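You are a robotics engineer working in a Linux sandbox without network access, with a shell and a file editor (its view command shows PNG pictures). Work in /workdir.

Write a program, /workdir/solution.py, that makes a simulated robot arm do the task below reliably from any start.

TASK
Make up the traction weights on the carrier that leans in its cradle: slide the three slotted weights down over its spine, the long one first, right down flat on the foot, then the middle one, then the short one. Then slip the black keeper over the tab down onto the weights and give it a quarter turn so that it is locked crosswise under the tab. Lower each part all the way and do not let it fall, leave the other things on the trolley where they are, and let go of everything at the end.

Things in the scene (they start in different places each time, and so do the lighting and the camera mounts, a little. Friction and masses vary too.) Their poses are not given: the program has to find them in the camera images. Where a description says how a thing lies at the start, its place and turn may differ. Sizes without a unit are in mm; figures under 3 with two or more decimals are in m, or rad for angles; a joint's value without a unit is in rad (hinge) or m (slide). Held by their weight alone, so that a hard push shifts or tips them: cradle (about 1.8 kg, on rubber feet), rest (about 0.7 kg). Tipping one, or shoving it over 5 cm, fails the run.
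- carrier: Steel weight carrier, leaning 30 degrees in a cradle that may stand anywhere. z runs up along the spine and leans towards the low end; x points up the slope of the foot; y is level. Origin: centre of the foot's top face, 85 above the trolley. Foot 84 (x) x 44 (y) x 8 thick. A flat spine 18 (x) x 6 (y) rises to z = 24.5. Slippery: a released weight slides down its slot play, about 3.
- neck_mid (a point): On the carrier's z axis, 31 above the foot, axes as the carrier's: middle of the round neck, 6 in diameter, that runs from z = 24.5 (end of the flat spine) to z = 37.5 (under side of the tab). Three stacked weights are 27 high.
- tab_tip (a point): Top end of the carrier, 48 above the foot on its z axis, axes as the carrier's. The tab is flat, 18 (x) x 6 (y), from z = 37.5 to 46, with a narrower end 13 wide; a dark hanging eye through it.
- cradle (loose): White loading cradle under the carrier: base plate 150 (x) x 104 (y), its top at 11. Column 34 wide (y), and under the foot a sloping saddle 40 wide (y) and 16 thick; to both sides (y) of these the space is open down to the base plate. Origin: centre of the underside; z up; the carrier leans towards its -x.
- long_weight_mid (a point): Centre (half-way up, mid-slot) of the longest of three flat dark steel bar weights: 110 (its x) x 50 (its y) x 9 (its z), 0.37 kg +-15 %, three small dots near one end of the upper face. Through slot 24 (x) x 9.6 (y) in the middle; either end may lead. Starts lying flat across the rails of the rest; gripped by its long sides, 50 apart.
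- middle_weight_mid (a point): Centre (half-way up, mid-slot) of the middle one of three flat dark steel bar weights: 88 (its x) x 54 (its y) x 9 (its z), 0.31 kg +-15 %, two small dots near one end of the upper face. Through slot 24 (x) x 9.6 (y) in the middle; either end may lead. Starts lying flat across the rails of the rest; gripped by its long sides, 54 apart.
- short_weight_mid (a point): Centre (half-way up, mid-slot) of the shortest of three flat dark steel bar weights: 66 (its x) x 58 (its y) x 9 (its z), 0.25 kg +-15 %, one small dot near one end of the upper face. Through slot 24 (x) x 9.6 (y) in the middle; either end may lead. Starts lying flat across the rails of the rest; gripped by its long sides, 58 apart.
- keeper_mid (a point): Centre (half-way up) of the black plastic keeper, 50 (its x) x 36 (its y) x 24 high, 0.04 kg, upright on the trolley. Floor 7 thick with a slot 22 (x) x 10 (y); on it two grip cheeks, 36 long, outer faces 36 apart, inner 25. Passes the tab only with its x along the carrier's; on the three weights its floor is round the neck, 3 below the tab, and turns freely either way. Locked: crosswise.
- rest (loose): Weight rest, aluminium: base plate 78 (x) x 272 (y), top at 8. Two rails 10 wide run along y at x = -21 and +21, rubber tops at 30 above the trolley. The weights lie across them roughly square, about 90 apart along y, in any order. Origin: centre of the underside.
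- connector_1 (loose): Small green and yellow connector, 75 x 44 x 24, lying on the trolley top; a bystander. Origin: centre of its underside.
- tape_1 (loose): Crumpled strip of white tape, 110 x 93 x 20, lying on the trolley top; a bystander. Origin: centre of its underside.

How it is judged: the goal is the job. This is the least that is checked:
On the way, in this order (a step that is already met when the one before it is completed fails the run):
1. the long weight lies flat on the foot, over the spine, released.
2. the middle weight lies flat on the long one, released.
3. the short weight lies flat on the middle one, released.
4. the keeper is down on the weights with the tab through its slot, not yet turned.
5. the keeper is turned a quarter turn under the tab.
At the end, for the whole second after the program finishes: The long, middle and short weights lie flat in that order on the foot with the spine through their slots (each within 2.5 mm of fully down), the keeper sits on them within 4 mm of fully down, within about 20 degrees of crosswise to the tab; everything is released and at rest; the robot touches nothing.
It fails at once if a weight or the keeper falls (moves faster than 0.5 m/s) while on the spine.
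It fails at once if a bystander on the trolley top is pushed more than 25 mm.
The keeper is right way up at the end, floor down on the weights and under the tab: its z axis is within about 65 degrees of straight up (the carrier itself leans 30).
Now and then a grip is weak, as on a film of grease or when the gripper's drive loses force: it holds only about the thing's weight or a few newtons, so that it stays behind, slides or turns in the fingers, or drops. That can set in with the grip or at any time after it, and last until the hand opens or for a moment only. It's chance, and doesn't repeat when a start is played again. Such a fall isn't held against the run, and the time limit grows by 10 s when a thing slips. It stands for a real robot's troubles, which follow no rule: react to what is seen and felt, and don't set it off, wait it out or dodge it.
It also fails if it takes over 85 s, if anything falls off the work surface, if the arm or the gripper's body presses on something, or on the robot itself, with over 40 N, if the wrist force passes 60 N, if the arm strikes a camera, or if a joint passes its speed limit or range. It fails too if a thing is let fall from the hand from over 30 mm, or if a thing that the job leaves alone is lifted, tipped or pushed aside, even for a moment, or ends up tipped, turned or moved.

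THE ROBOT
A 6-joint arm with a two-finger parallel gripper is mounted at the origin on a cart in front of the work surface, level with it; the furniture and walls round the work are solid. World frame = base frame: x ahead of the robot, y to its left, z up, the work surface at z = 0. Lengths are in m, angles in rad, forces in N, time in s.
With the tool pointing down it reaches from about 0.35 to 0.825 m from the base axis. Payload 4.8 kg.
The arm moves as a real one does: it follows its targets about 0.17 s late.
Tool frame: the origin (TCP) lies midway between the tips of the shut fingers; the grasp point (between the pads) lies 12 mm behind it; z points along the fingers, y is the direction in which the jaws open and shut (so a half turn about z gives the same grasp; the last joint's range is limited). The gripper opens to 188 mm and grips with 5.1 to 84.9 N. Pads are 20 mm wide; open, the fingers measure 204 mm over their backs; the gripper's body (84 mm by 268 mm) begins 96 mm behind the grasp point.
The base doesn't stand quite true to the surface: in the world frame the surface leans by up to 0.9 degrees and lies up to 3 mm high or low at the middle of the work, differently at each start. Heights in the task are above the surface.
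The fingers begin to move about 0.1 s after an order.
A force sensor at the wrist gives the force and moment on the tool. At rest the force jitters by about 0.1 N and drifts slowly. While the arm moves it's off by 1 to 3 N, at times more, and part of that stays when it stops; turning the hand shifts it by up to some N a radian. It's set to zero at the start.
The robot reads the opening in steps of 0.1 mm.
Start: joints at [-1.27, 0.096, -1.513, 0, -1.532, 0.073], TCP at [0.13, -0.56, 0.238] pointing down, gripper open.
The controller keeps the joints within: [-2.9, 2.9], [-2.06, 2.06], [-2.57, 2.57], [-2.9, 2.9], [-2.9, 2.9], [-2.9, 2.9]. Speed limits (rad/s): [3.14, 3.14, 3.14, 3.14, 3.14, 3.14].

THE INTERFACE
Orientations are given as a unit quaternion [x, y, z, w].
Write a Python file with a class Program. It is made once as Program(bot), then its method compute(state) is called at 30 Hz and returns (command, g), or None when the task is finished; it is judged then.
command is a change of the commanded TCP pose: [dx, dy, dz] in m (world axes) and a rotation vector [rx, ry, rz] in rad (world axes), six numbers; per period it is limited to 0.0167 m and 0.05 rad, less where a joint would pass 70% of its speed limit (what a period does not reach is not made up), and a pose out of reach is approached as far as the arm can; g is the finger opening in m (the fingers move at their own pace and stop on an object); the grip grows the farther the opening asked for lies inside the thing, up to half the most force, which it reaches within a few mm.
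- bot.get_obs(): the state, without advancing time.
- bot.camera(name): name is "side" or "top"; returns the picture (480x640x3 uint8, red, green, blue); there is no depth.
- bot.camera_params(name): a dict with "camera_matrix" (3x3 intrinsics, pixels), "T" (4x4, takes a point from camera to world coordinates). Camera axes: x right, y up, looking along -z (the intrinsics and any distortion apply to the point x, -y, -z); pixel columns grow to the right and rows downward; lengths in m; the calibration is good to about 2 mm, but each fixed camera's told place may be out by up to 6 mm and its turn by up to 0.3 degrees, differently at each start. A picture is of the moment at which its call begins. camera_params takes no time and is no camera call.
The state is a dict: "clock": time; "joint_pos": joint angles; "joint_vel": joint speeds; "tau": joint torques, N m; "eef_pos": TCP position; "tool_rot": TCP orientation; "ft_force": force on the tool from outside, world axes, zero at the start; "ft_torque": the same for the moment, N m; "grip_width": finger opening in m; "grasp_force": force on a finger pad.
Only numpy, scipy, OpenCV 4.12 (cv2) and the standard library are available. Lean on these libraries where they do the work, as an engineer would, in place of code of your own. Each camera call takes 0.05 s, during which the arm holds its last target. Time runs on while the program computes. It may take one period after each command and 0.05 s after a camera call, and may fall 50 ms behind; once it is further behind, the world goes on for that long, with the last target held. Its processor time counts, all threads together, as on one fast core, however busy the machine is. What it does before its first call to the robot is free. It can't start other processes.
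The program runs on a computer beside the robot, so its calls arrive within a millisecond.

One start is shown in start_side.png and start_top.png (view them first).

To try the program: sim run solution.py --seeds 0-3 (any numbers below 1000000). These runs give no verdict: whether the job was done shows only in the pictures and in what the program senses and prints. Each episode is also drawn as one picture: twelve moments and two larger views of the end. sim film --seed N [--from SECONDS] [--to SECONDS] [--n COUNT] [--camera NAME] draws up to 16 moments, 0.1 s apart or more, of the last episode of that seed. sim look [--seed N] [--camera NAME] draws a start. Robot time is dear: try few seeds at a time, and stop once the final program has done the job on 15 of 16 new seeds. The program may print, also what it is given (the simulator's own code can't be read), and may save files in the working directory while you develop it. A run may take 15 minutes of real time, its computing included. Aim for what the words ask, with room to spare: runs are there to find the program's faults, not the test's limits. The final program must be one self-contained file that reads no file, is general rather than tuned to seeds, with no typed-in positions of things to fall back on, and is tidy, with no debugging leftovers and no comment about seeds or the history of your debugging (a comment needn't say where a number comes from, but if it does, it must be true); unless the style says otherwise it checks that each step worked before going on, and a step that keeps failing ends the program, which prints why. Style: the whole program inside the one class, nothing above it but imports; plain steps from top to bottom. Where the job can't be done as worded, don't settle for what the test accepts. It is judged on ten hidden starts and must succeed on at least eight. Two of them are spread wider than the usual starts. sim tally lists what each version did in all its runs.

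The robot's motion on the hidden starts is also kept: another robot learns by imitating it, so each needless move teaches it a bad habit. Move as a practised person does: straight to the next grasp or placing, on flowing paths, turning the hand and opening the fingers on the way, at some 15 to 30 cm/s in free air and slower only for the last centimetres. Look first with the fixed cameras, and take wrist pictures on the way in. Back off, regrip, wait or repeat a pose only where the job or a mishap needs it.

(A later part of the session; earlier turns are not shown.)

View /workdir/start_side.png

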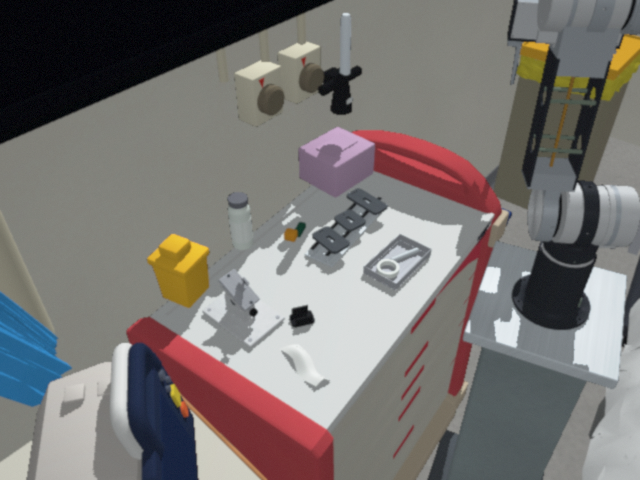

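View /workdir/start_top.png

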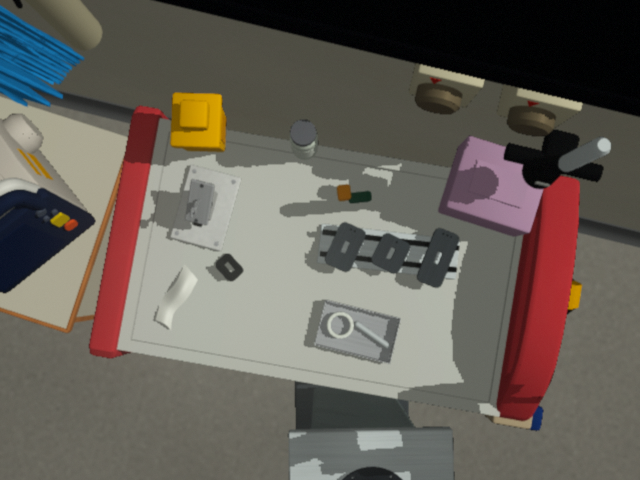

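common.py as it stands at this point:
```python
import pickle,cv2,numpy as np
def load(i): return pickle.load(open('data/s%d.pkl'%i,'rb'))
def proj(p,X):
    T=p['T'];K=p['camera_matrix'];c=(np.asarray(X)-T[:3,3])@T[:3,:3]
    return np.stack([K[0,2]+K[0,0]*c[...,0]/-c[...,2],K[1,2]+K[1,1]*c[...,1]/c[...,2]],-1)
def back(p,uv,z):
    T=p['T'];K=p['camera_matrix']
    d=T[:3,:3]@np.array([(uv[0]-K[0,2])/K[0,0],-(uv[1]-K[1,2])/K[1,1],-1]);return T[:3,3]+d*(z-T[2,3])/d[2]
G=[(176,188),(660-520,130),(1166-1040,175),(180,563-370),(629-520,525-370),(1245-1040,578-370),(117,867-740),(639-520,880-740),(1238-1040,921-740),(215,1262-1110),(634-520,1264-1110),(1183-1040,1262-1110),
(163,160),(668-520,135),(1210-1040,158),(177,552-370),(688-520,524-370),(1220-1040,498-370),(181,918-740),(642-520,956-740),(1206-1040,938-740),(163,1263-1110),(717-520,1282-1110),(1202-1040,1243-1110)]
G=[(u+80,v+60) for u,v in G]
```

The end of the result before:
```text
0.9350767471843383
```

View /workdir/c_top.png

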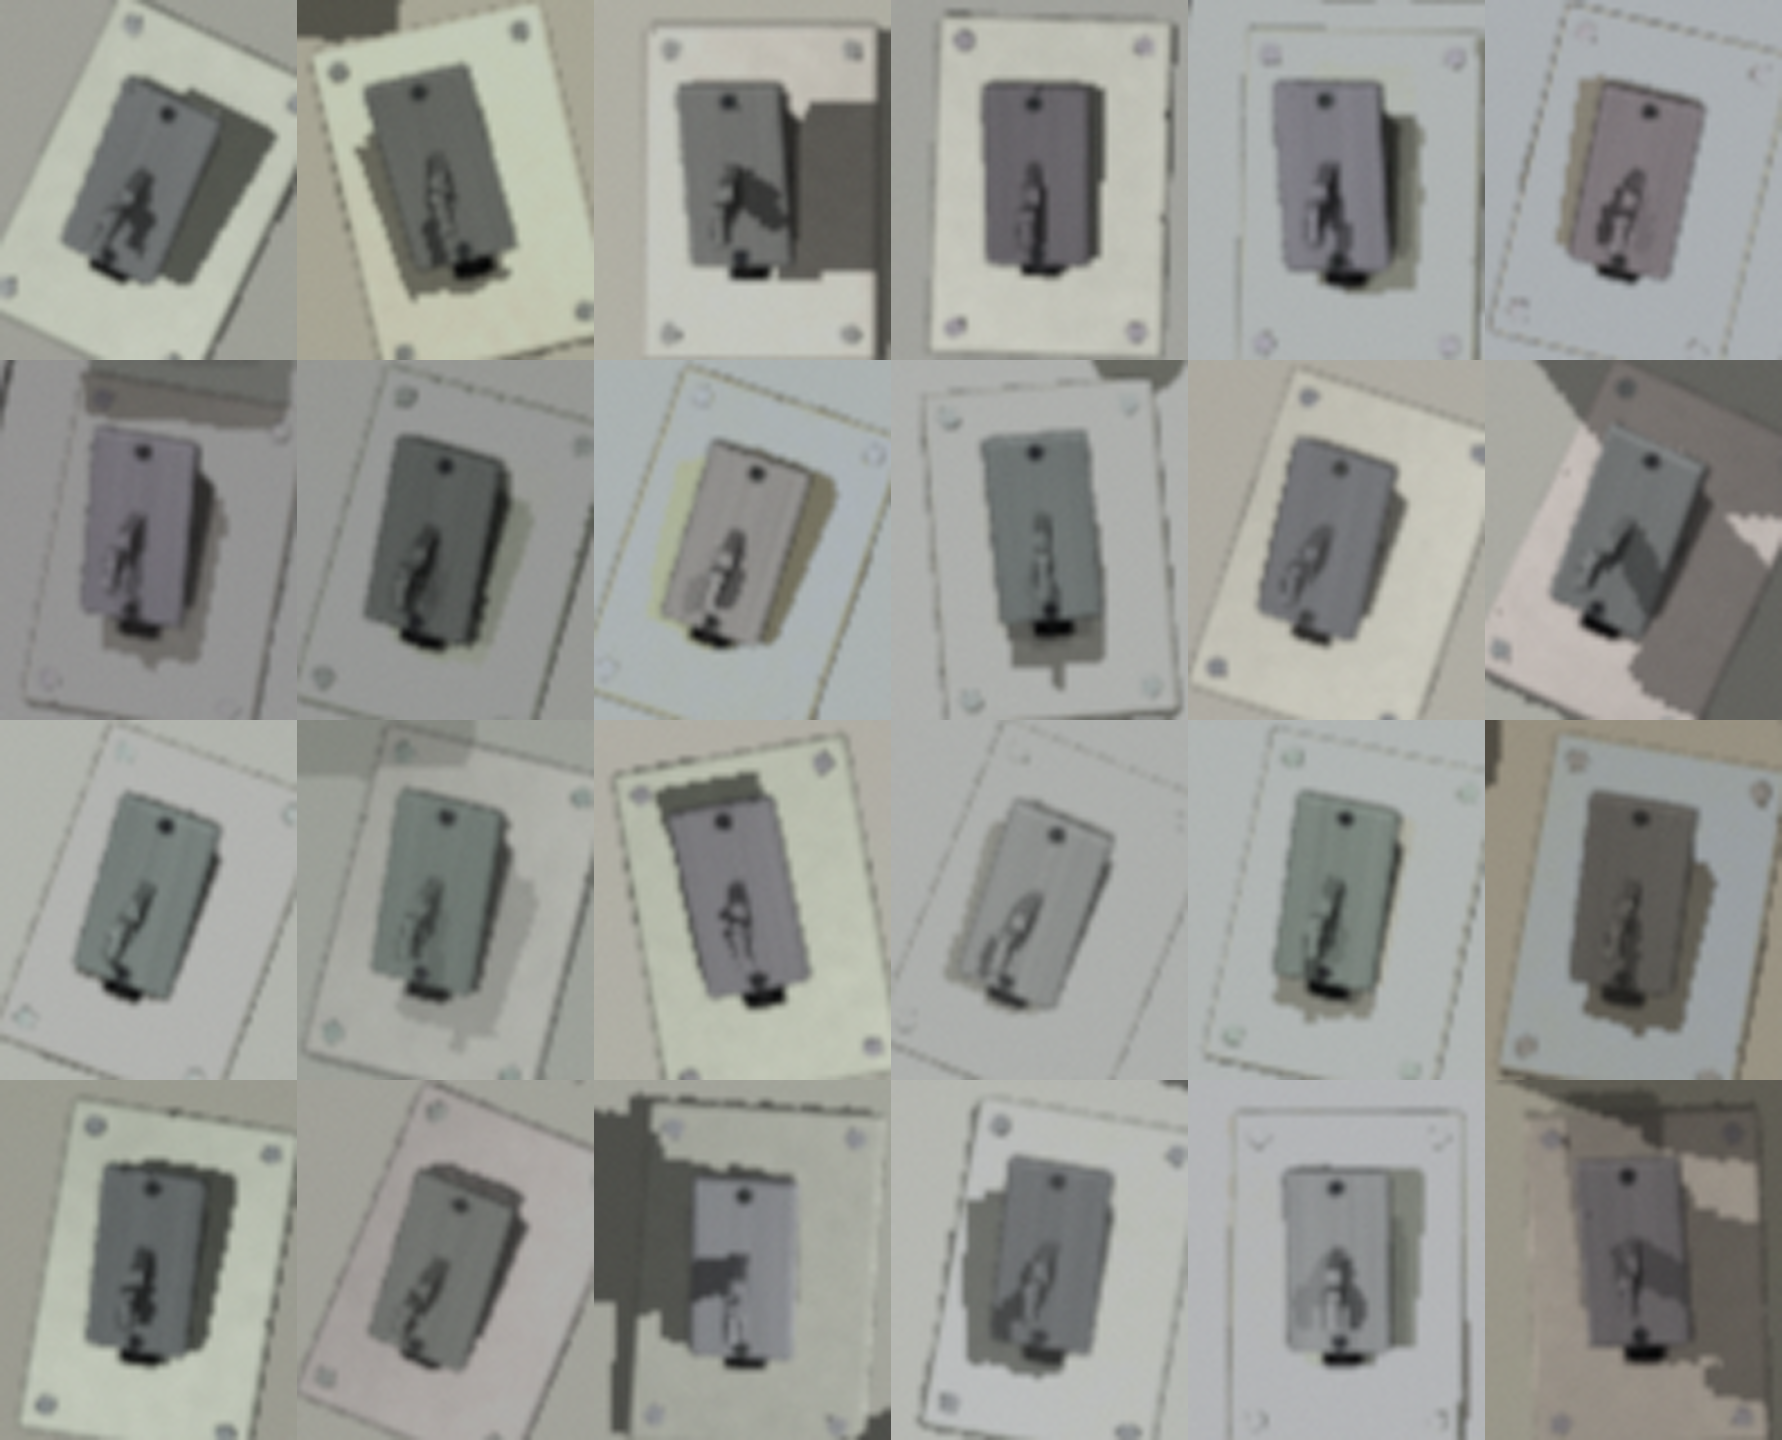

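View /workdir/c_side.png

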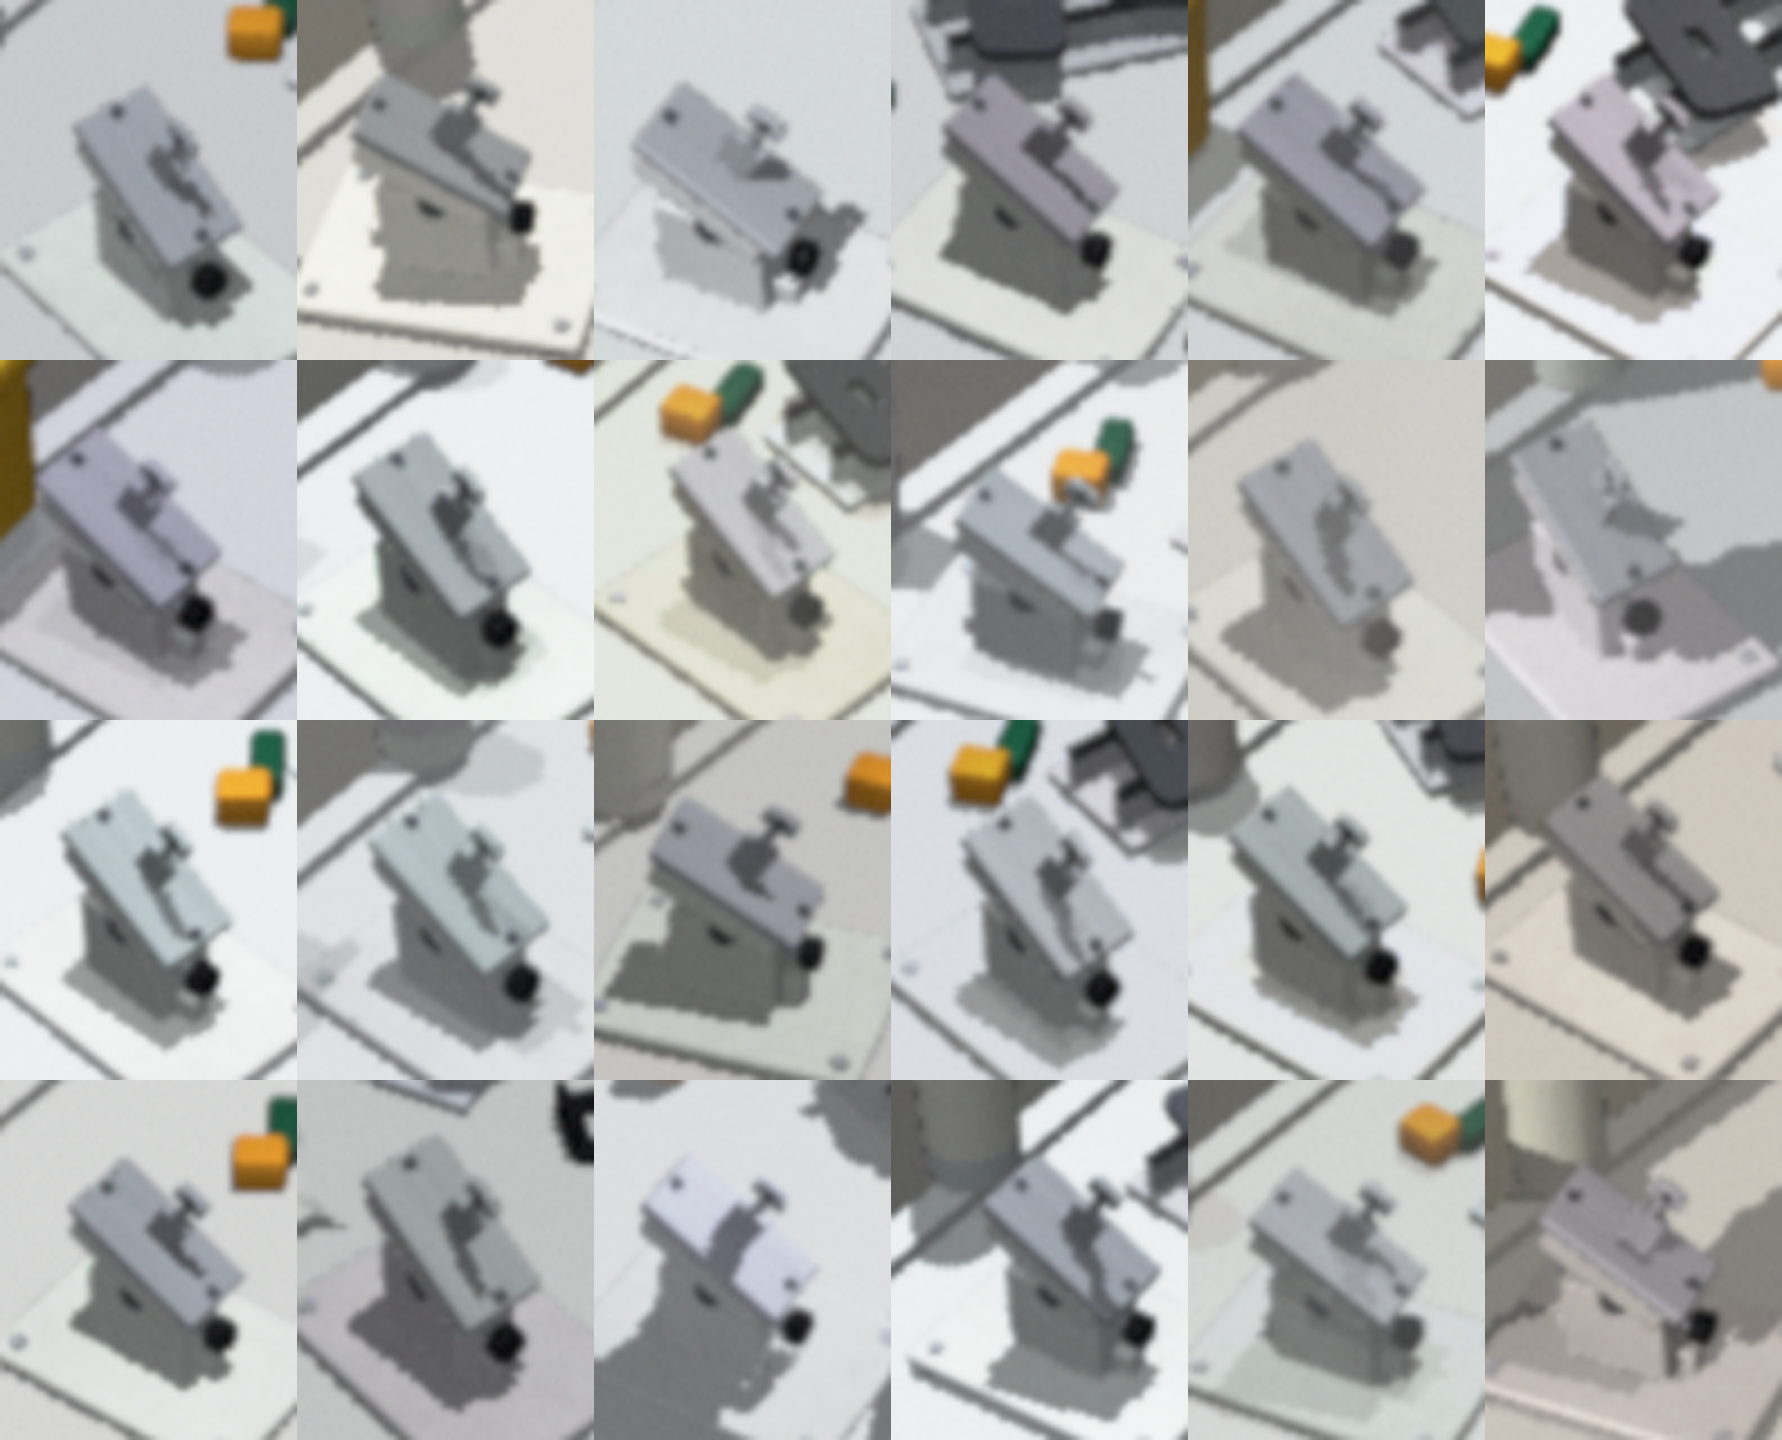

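```bash
cd /workdir; python3 - <<'E'
from common import *
d=load(0);p=d['top_p']
print(back(p,(376+80,221+60),.039),back(p,(176+80,188+60),.085))
E
cat > ex1.py <<'E'
import numpy as np, pickle
from scipy.spatial.transform import Rotation as Rot
def tool(yaw,lean=0): return Rot.from_euler('ZY',[yaw,-lean])*Rot.from_euler('x',np.pi)
class Program:
    def __init__(s,bot):
        s.bot=bot; o=bot.get_obs(); s.p=o['eef_pos'].copy(); s.R=Rot.from_quat(o['tool_rot']); s.g=.09; s.log=[]; s.pics=[]; s.run=s.job()
    def compute(s,st):
        s.st=st; r=next(s.run,None); s.log.append((st,s.p.copy(),s.R.as_quat(),s.g))
        if r is None: pickle.dump((s.log,s.pics),open('data/ex1.pkl','wb'))
        return r
    def step(s,p,R):
        c=np.r_[p-s.p,(R*s.R.inv()).as_rotvec()]; s.p=p;s.R=R; return c,s.g
    def go(s,p,R,T):
        p0,R0=s.p,s.R; rv=(R*R0.inv()).as_rotvec(); n=int(T*30)
        for i in range(1,n+1):
            u=i/n;u=u**3*(10-15*u+6*u*u); yield s.step(p0+u*(np.array(p)-p0),Rot.from_rotvec(u*rv)*R0)
    def wait(s,T):
        for i in range(int(T*30)): yield s.step(s.p,s.R)
    def snap(s):
        yield from s.wait(.5)
        s.pics.append((s.bot.get_obs(),s.bot.camera('top'),s.bot.camera('side')))
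    def job(s):
        from common import back
        P=s.bot.camera_params('top')
        w=back(P,(456,281),.039); c=back(P,(256,248),.085)
        R=tool(np.radians(-23))
        yield from s.snap()
        yield from s.go([w[0],w[1],.2],R,2.5); yield from s.snap()
        yield from s.go([w[0],w[1],.07],R,1); yield from s.snap()
        yield from s.go([w[0],w[1],.026],R,1); yield from s.snap()
        s.g=.04; yield from s.wait(.6); yield from s.snap()
        yield from s.go([w[0],w[1],.16],R,1); yield from s.snap()
        R2=tool(np.radians(-25),np.radians(30)); z=-R2.as_matrix()[:,2]
        yield from s.go(c+z*.1,R2,2); yield from s.snap()
        yield from s.go(c+z*.06,R2,1); yield from s.snap()
E
sed -i 's/^        from common import back//; s/^def tool/def back(p,uv,z):\n    T=p["T"];K=p["camera_matrix"]\n    d=T[:3,:3]@np.array([(uv[0]-K[0,2])\/K[0,0],-(uv[1]-K[1,2])\/K[1,1],-1]);return T[:3,3]+d*(z-T[2,3])\/d[2]\ndef tool/' ex1.py; sim run ex1.py --seeds 0; python3 - <<'E'
from common import *
log,pics=pickle.load(open('data/ex1.pkl','rb'));d=load(0)
o=[]
for st,t,s in pics[1:]:
    r=[]
    for c,im in(('top',t),('side',s)):
        u,v=proj(d[c+'_p'],st['eef_pos']+[0,0,.05]).astype(int)
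        im=cv2.copyMakeBorder(im,100,100,100,100,0)
        r.append(cv2.resize(im[v+100-80:v+100+80,u+100-80:u+100+80,::-1],None,fx=2.8,fy=2.8,interpolation=cv2.INTER_CUBIC))
    o.append(cv2.hconcat(r))
o.append(o[0]*0)
cv2.imwrite('z1.png',cv2.vconcat([cv2.hconcat(o[i:i+2]) for i in range(0,8,2)]))
np.set_printoptions(precision=2,suppress=True,linewidth=200)
from scipy.spatial.transform import Rotation as Rot
for st,p,q,g in log[::5]: print('%.2f'%st['clock'],(st['eef_pos']-p)*1e3,np.degrees((Rot.from_quat(st['tool_rot'])*Rot.from_quat(q).inv()).as_rotvec()),st['ft_force'],st['ft_torque'],'%.1f %.1f'%(st['grip_width']*1e3,st['grasp_force']))
E
```

View /workdir/z1.png

```text
[ 0.45400944 -0.15937429  0.039     ] [0.51370823 0.21955103 0.085     ]
seed 0: ran (15.2 s)
  peaks (forces smoothed over 0.04 s; joint_speed as a share of its limit): {'wrist_N': 12.87, 'joint_speed': 0.46}
seed 0 drawn, picture: /workdir/pics/film_27_0.png
1 run
0.00 [0. 0. 0.] [0. 0. 0.] [0. 0. 0.] [-0. -0.  0.] 188.1 0.0
0.17 [ 0.01 -0.03  0.05] [-0.01 -0.   -0.  ] [0.01 0.01 0.06] [-0.01  0.    0.  ] 179.9 0.0
0.33 [ 0.   -0.04  0.05] [-0. -0. -0.] [-0.09  0.01 -0.07] [-0.01 -0.01  0.01] 142.2 0.0
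0.50 [ 0.02 -0.05  0.08] [-0.01 -0.   -0.  ] [-0.09 -0.13 -0.01] [ 0.01 -0.01 -0.  ] 101.9 0.0
0.77 [-1.43 -1.87  0.23] [-0.01 -0.   -0.24] [-0.13 -0.14 -0.02] [-0.01 -0.    0.  ] 90.1 0.0
0.93 [ -7.86 -10.11   2.19] [-0.15 -0.02 -1.28] [-0.04 -0.87 -0.83] [-0.06  0.01  0.  ] 90.0 0.0
1.10 [-18.01 -19.84   4.93] [-0.22  0.11 -2.7 ] [-0.08 -0.36 -0.36] [-0.02  0.01 -0.  ] 90.0 0.0
1.27 [-26.55 -29.51   6.01] [-0.08  0.17 -4.11] [-1.06 -0.34  0.02] [-0.04  0.05  0.  ] 90.0 0.0
1.43 [-34.78 -40.51   7.24] [-0.13  0.17 -5.54] [-0.22 -1.39 -0.52] [-0.04  0.04  0.01] 90.0 0.0
1.60 [-41.67 -49.7    8.3 ] [-0.16  0.14 -6.76] [-0.51  0.86  0.41] [-0.02  0.04  0.  ] 90.0 0.0
1.77 [-46.1  -55.79   9.08] [-0.19  0.09 -7.48] [-1.09  1.93 -1.13] [-0.02  0.03  0.01] 90.0 0.0
1.93 [-47.57 -57.96   9.36] [-0.2   0.04 -7.76] [0.98 0.08 0.5 ] [ 0.01  0.01 -0.  ] 90.0 0.0
2.10 [-45.97 -55.99   9.19] [-0.21 -0.   -7.48] [-0.95  0.16  1.03] [0.01 0.   0.  ] 90.0 0.0
2.27 [-40.37 -48.75   8.64] [-0.22 -0.03 -6.46] [-0.81  0.9   0.83] [0.01 0.02 0.  ] 90.0 0.0
2.43 [-33.22 -38.08   9.35] [-0.32 -0.24 -5.01] [ 0.37  0.4  -0.38] [ 0.02 -0.01  0.  ] 90.0 0.0
2.60 [-26.86 -25.51   5.9 ] [-0.19 -0.01 -3.5 ] [-0.93 -0.67 -0.52] [ 0.05 -0.01  0.01] 90.0 0.0
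2.77 [-17.93 -13.37   4.83] [-0.18 -0.02 -1.92] [ 0.62  1.77 -1.26] [ 0.06 -0.02  0.01] 90.0 0.0
2.93 [-9.39 -4.41  4.06] [-0.23 -0.02 -0.7 ] [-0.13  0.81 -0.06] [ 0.06 -0.02  0.01] 90.0 0.0
3.10 [-3.99 -0.    3.34] [-0.26  0.01 -0.07] [-0.02  0.6  -0.15] [ 0.03 -0.01  0.01] 90.0 0.0
3.27 [-2.5   0.61  3.12] [-0.28  0.02  0.03] [-0.53 -0.21 -0.07] [0. 0. 0.] 90.0 0.0
3.43 [-2.22  0.54  3.07] [-0.28  0.03  0.02] [-0.79 -0.24 -0.12] [0.01 0.01 0.01] 90.0 0.0
3.60 [-2.11  0.51  3.14] [-0.28  0.02  0.02] [-0.95 -0.14 -0.21] [0.   0.03 0.01] 90.0 0.0
3.87 [-1.87  0.44 10.6 ] [-0.29 -0.01  0.02] [-0.92 -0.14 -0.21] [0.   0.04 0.  ] 90.0 0.0
4.03 [ 0.72 -0.22 33.11] [-0.39 -0.38  0.02] [-0.71  0.29  1.91] [ 0.03 -0.03  0.  ] 90.0 0.0
4.20 [-0.33  0.3  47.23] [-0.33 -0.18  0.04] [-0.12 -0.94  1.29] [0.02 0.03 0.01] 90.0 0.0
4.37 [-0.42  0.48 46.51] [-0.31 -0.11  0.06] [-1.78  0.19 -0.78] [0.01 0.01 0.01] 90.0 0.0
4.53 [-0.83  0.64 29.66] [-0.28 -0.04  0.06] [-0.21  0.83 -1.37] [ 0.02 -0.    0.01] 90.0 0.0
4.70 [-1.4  0.8 10.6] [-0.27  0.    0.06] [-1.04 -0.66 -0.71] [ 0.02  0.02 -0.  ] 90.0 0.0
4.87 [-1.46  0.81  4.59] [-0.28 -0.03  0.06] [-0.73 -0.32 -0.26] [ 0.02  0.03 -0.  ] 90.0 0.0
5.03 [-1.55  0.83  3.62] [-0.28 -0.03  0.06] [-0.84 -0.11 -0.32] [0.01 0.01 0.  ] 90.0 0.0
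5.20 [-1.72  0.89  3.34] [-0.28 -0.01  0.06] [-1.   -0.27 -0.27] [-0.    0.02  0.01] 90.0 0.0
5.47 [-1.91  0.91  5.65] [-0.27  0.01  0.06] [-0.95 -0.16  0.  ] [0.01 0.02 0.  ] 90.0 0.0
5.63 [-1.74  0.89 12.25] [-0.28 -0.01  0.06] [-1.31  0.16  0.21] [0.02 0.02 0.01] 90.0 0.0
5.80 [-1.8   0.91 17.52] [-0.27 -0.    0.06] [-0.45 -0.09  0.34] [0.02 0.01 0.01] 90.0 0.0
5.97 [-1.92  0.96 17.26] [-0.26  0.02  0.05] [ 0.08 -0.23  0.91] [ 0.01  0.01 -0.  ] 90.0 0.0
6.13 [-2.13  0.56 12.1 ] [-0.32  0.07  0.07] [-1.61 -1.63  1.22] [-0.29  0.16 -0.  ] 90.0 0.7
6.30 [-2.86  0.07  5.37] [-0.31  0.13  0.02] [-1.6  -1.09  3.53] [ 0.16 -0.02  0.02] 90.0 2.8
6.47 [-2.7  -0.03  5.2 ] [-0.31  0.16  0.25] [-1.44 -0.38  9.13] [ 0.3  -0.06  0.01] 90.0 4.5
6.63 [-2.69 -0.03  5.2 ] [-0.31  0.16  0.25] [-1.37 -0.31  9.62] [ 0.34 -0.09  0.02] 90.0 4.7
6.80 [-2.69 -0.02  5.19] [-0.31  0.16  0.24] [-1.33 -0.33  9.71] [ 0.34 -0.07  0.02] 90.0 4.8
7.07 [-1.27  2.88  4.97] [-0.07 -0.01  0.3 ] [ 1.49 10.87  8.85] [ 2.59 -0.68  0.08] 81.8 4.1
7.23 [0.49 1.11 4.81] [-0.26 -0.31  0.19] [-0.58  0.91  5.68] [ 0.36 -0.13  0.02] 50.3 45.3
7.40 [0.42 0.98 4.81] [-0.28 -0.3   0.14] [-0.7   0.66  5.99] [ 0.42 -0.12  0.  ] 50.3 45.3
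7.57 [0.54 0.73 4.87] [-0.32 -0.32 -0.12] [-0.24  0.15  5.44] [ 0.25 -0.19  0.01] 49.8 18.2
7.73 [0.56 0.71 4.89] [-0.32 -0.32 -0.12] [-0.25  0.23  5.71] [ 0.25 -0.15  0.01] 49.8 18.2
7.90 [0.54 0.71 4.87] [-0.32 -0.31 -0.12] [-0.31  0.23  5.66] [ 0.24 -0.15 -0.01] 49.8 18.2
8.17 [0.56 0.73 3.72] [-0.32 -0.32 -0.12] [-0.28  0.2   5.71] [ 0.25 -0.16  0.01] 49.8 18.2
8.33 [  0.56   0.73 -11.43] [-0.32 -0.32 -0.12] [ 0.48 -0.29  5.2 ] [ 0.18 -0.31 -0.01] 49.8 18.1
8.50 [ -6.46   2.74 -38.73] [-0.04  0.65 -0.13] [-0.97  1.67 -3.57] [ 0.33 -0.08 -0.  ] 49.2 18.0
8.67 [ -4.28   1.45 -47.33] [-0.16  0.41 -0.11] [-0.64 -0.92 -1.74] [0.03 0.   0.02] 40.2 0.0
8.83 [ -3.07   1.1  -39.18] [-0.2   0.28 -0.11] [-1.02  0.22 -0.83] [0.01 0.01 0.  ] 40.0 0.0
9.00 [ -2.62   0.95 -18.26] [-0.23  0.21 -0.1 ] [-0.92 -0.95  1.63] [0.01 0.01 0.01] 40.0 0.0
9.17 [-2.44  0.87 -2.45] [-0.25  0.14 -0.03] [-0.49 -0.13  0.45] [0.01 0.   0.01] 40.0 0.0
9.33 [-2.44  0.89  1.41] [-0.25  0.11  0.01] [-0.58 -0.05  0.04] [0.01 0.01 0.01] 40.0 0.0
9.50 [-2.25  0.83  2.44] [-0.26  0.07  0.03] [-0.82 -0.1  -0.19] [ 0.02  0.01 -0.01] 40.0 0.0
9.77 [-2.04  0.33  2.97] [-0.26  0.06  0.04] [-0.88 -0.24 -0.1 ] [0.01 0.01 0.01] 40.0 0.0
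9.93 [-2.24 -6.91  3.37] [-0.06  0.48  0.05] [-1.11 -0.3  -0.48] [ 0.    0.03 -0.01] 40.0 0.0
10.10 [ -2.84 -25.46   5.12] [ 0.29  1.34 -0.4 ] [-1.04 -2.73  0.12] [-0.21  0.07 -0.01] 40.0 0.0
10.27 [ -3.36 -40.97   3.38] [ 0.89  2.64 -0.14] [-1.69 -1.27 -0.79] [-0.05  0.04  0.  ] 40.0 0.0
10.43 [ -6.7  -56.74   2.9 ] [ 1.41  4.29 -0.06] [-2.84  0.02  0.69] [ 0.01  0.36 -0.01] 40.0 0.0
10.60 [ -6.51 -68.9    2.6 ] [ 1.66  5.11 -0.05] [-0.02 -1.62 -0.06] [ 0.05  0.17 -0.02] 40.0 0.0
10.77 [ -6.29 -74.35   2.31] [ 1.71  5.48 -0.1 ] [-2.05 -1.58  0.63] [0.12 0.24 0.01] 40.0 0.0
10.93 [ -5.81 -71.93   2.18] [ 1.56  5.3  -0.16] [-0.19 -1.74 -0.96] [0.17 0.35 0.  ] 40.0 0.0
11.10 [ -5.73 -58.19   4.46] [1.44 4.33 0.25] [-0.58  0.59 -0.11] [0.39 0.41 0.08] 40.0 0.0
11.27 [ -7.59 -44.77   1.44] [0.78 3.47 0.04] [-1.47  0.47  0.37] [0.31 0.52 0.02] 40.0 0.0
11.43 [ -6.47 -25.77   2.24] [0.39 2.04 0.05] [-0.5  -0.27 -2.09] [0.34 0.57 0.03] 40.0 0.0
11.60 [-5.85 -9.52  2.82] [0.   0.87 0.02] [-1.47  0.42 -0.3 ] [0.32 0.62 0.01] 40.0 0.0
11.77 [-3.9  -1.23  3.28] [-0.19  0.2  -0.03] [-0.67 -0.17 -0.34] [0.33 0.6  0.02] 40.0 0.0
11.93 [-2.84 -0.09  3.18] [-0.29  0.08 -0.12] [-0.03 -0.3  -0.52] [ 0.3   0.59 -0.  ] 40.0 0.0
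12.10 [-2.52  0.05  3.1 ] [-0.32  0.06 -0.15] [-0.4  -0.27 -0.7 ] [0.29 0.59 0.01] 40.0 0.0
12.37 [-2.59  0.1   3.37] [-0.35  0.07 -0.16] [-0.49 -0.25 -0.64] [ 0.28  0.61 -0.02] 40.0 0.0
12.53 [-4.23  1.75  7.09] [-0.28  0.03 -0.09] [-0.49  0.28 -0.3 ] [ 0.29  0.61 -0.  ] 40.0 0.0
12.70 [-6.54  5.49 14.29] [-0.11 -0.11  0.06] [-0.95 -0.56 -0.31] [0.29 0.63 0.  ] 40.0 0.0
12.87 [-7.66  5.85 17.06] [-0.1  -0.11  0.01] [-1.07 -0.24 -0.27] [ 0.28  0.62 -0.  ] 40.0 0.0
13.03 [-6.92  3.96 13.68] [-0.21 -0.03 -0.06] [-0.39 -0.5  -0.15] [0.3  0.61 0.01] 40.0 0.0
13.20 [-4.31  1.95  7.86] [-0.25  0.01 -0.11] [-0.68 -0.17 -0.21] [0.28 0.61 0.01] 40.0 0.0
13.37 [-2.4   0.9   4.06] [-0.26  0.02 -0.11] [-0.85 -0.2  -0.6 ] [0.29 0.61 0.01] 40.0 0.0
13.53 [-1.97  0.77  3.37] [-0.25  0.   -0.1 ] [-1.11  0.13 -0.42] [ 0.29  0.61 -0.  ] 40.0 0.0
13.70 [-1.95  0.77  3.24] [-0.25  0.01 -0.1 ] [-1.02 -0.1  -0.34] [0.31 0.61 0.  ] 40.0 0.0
```

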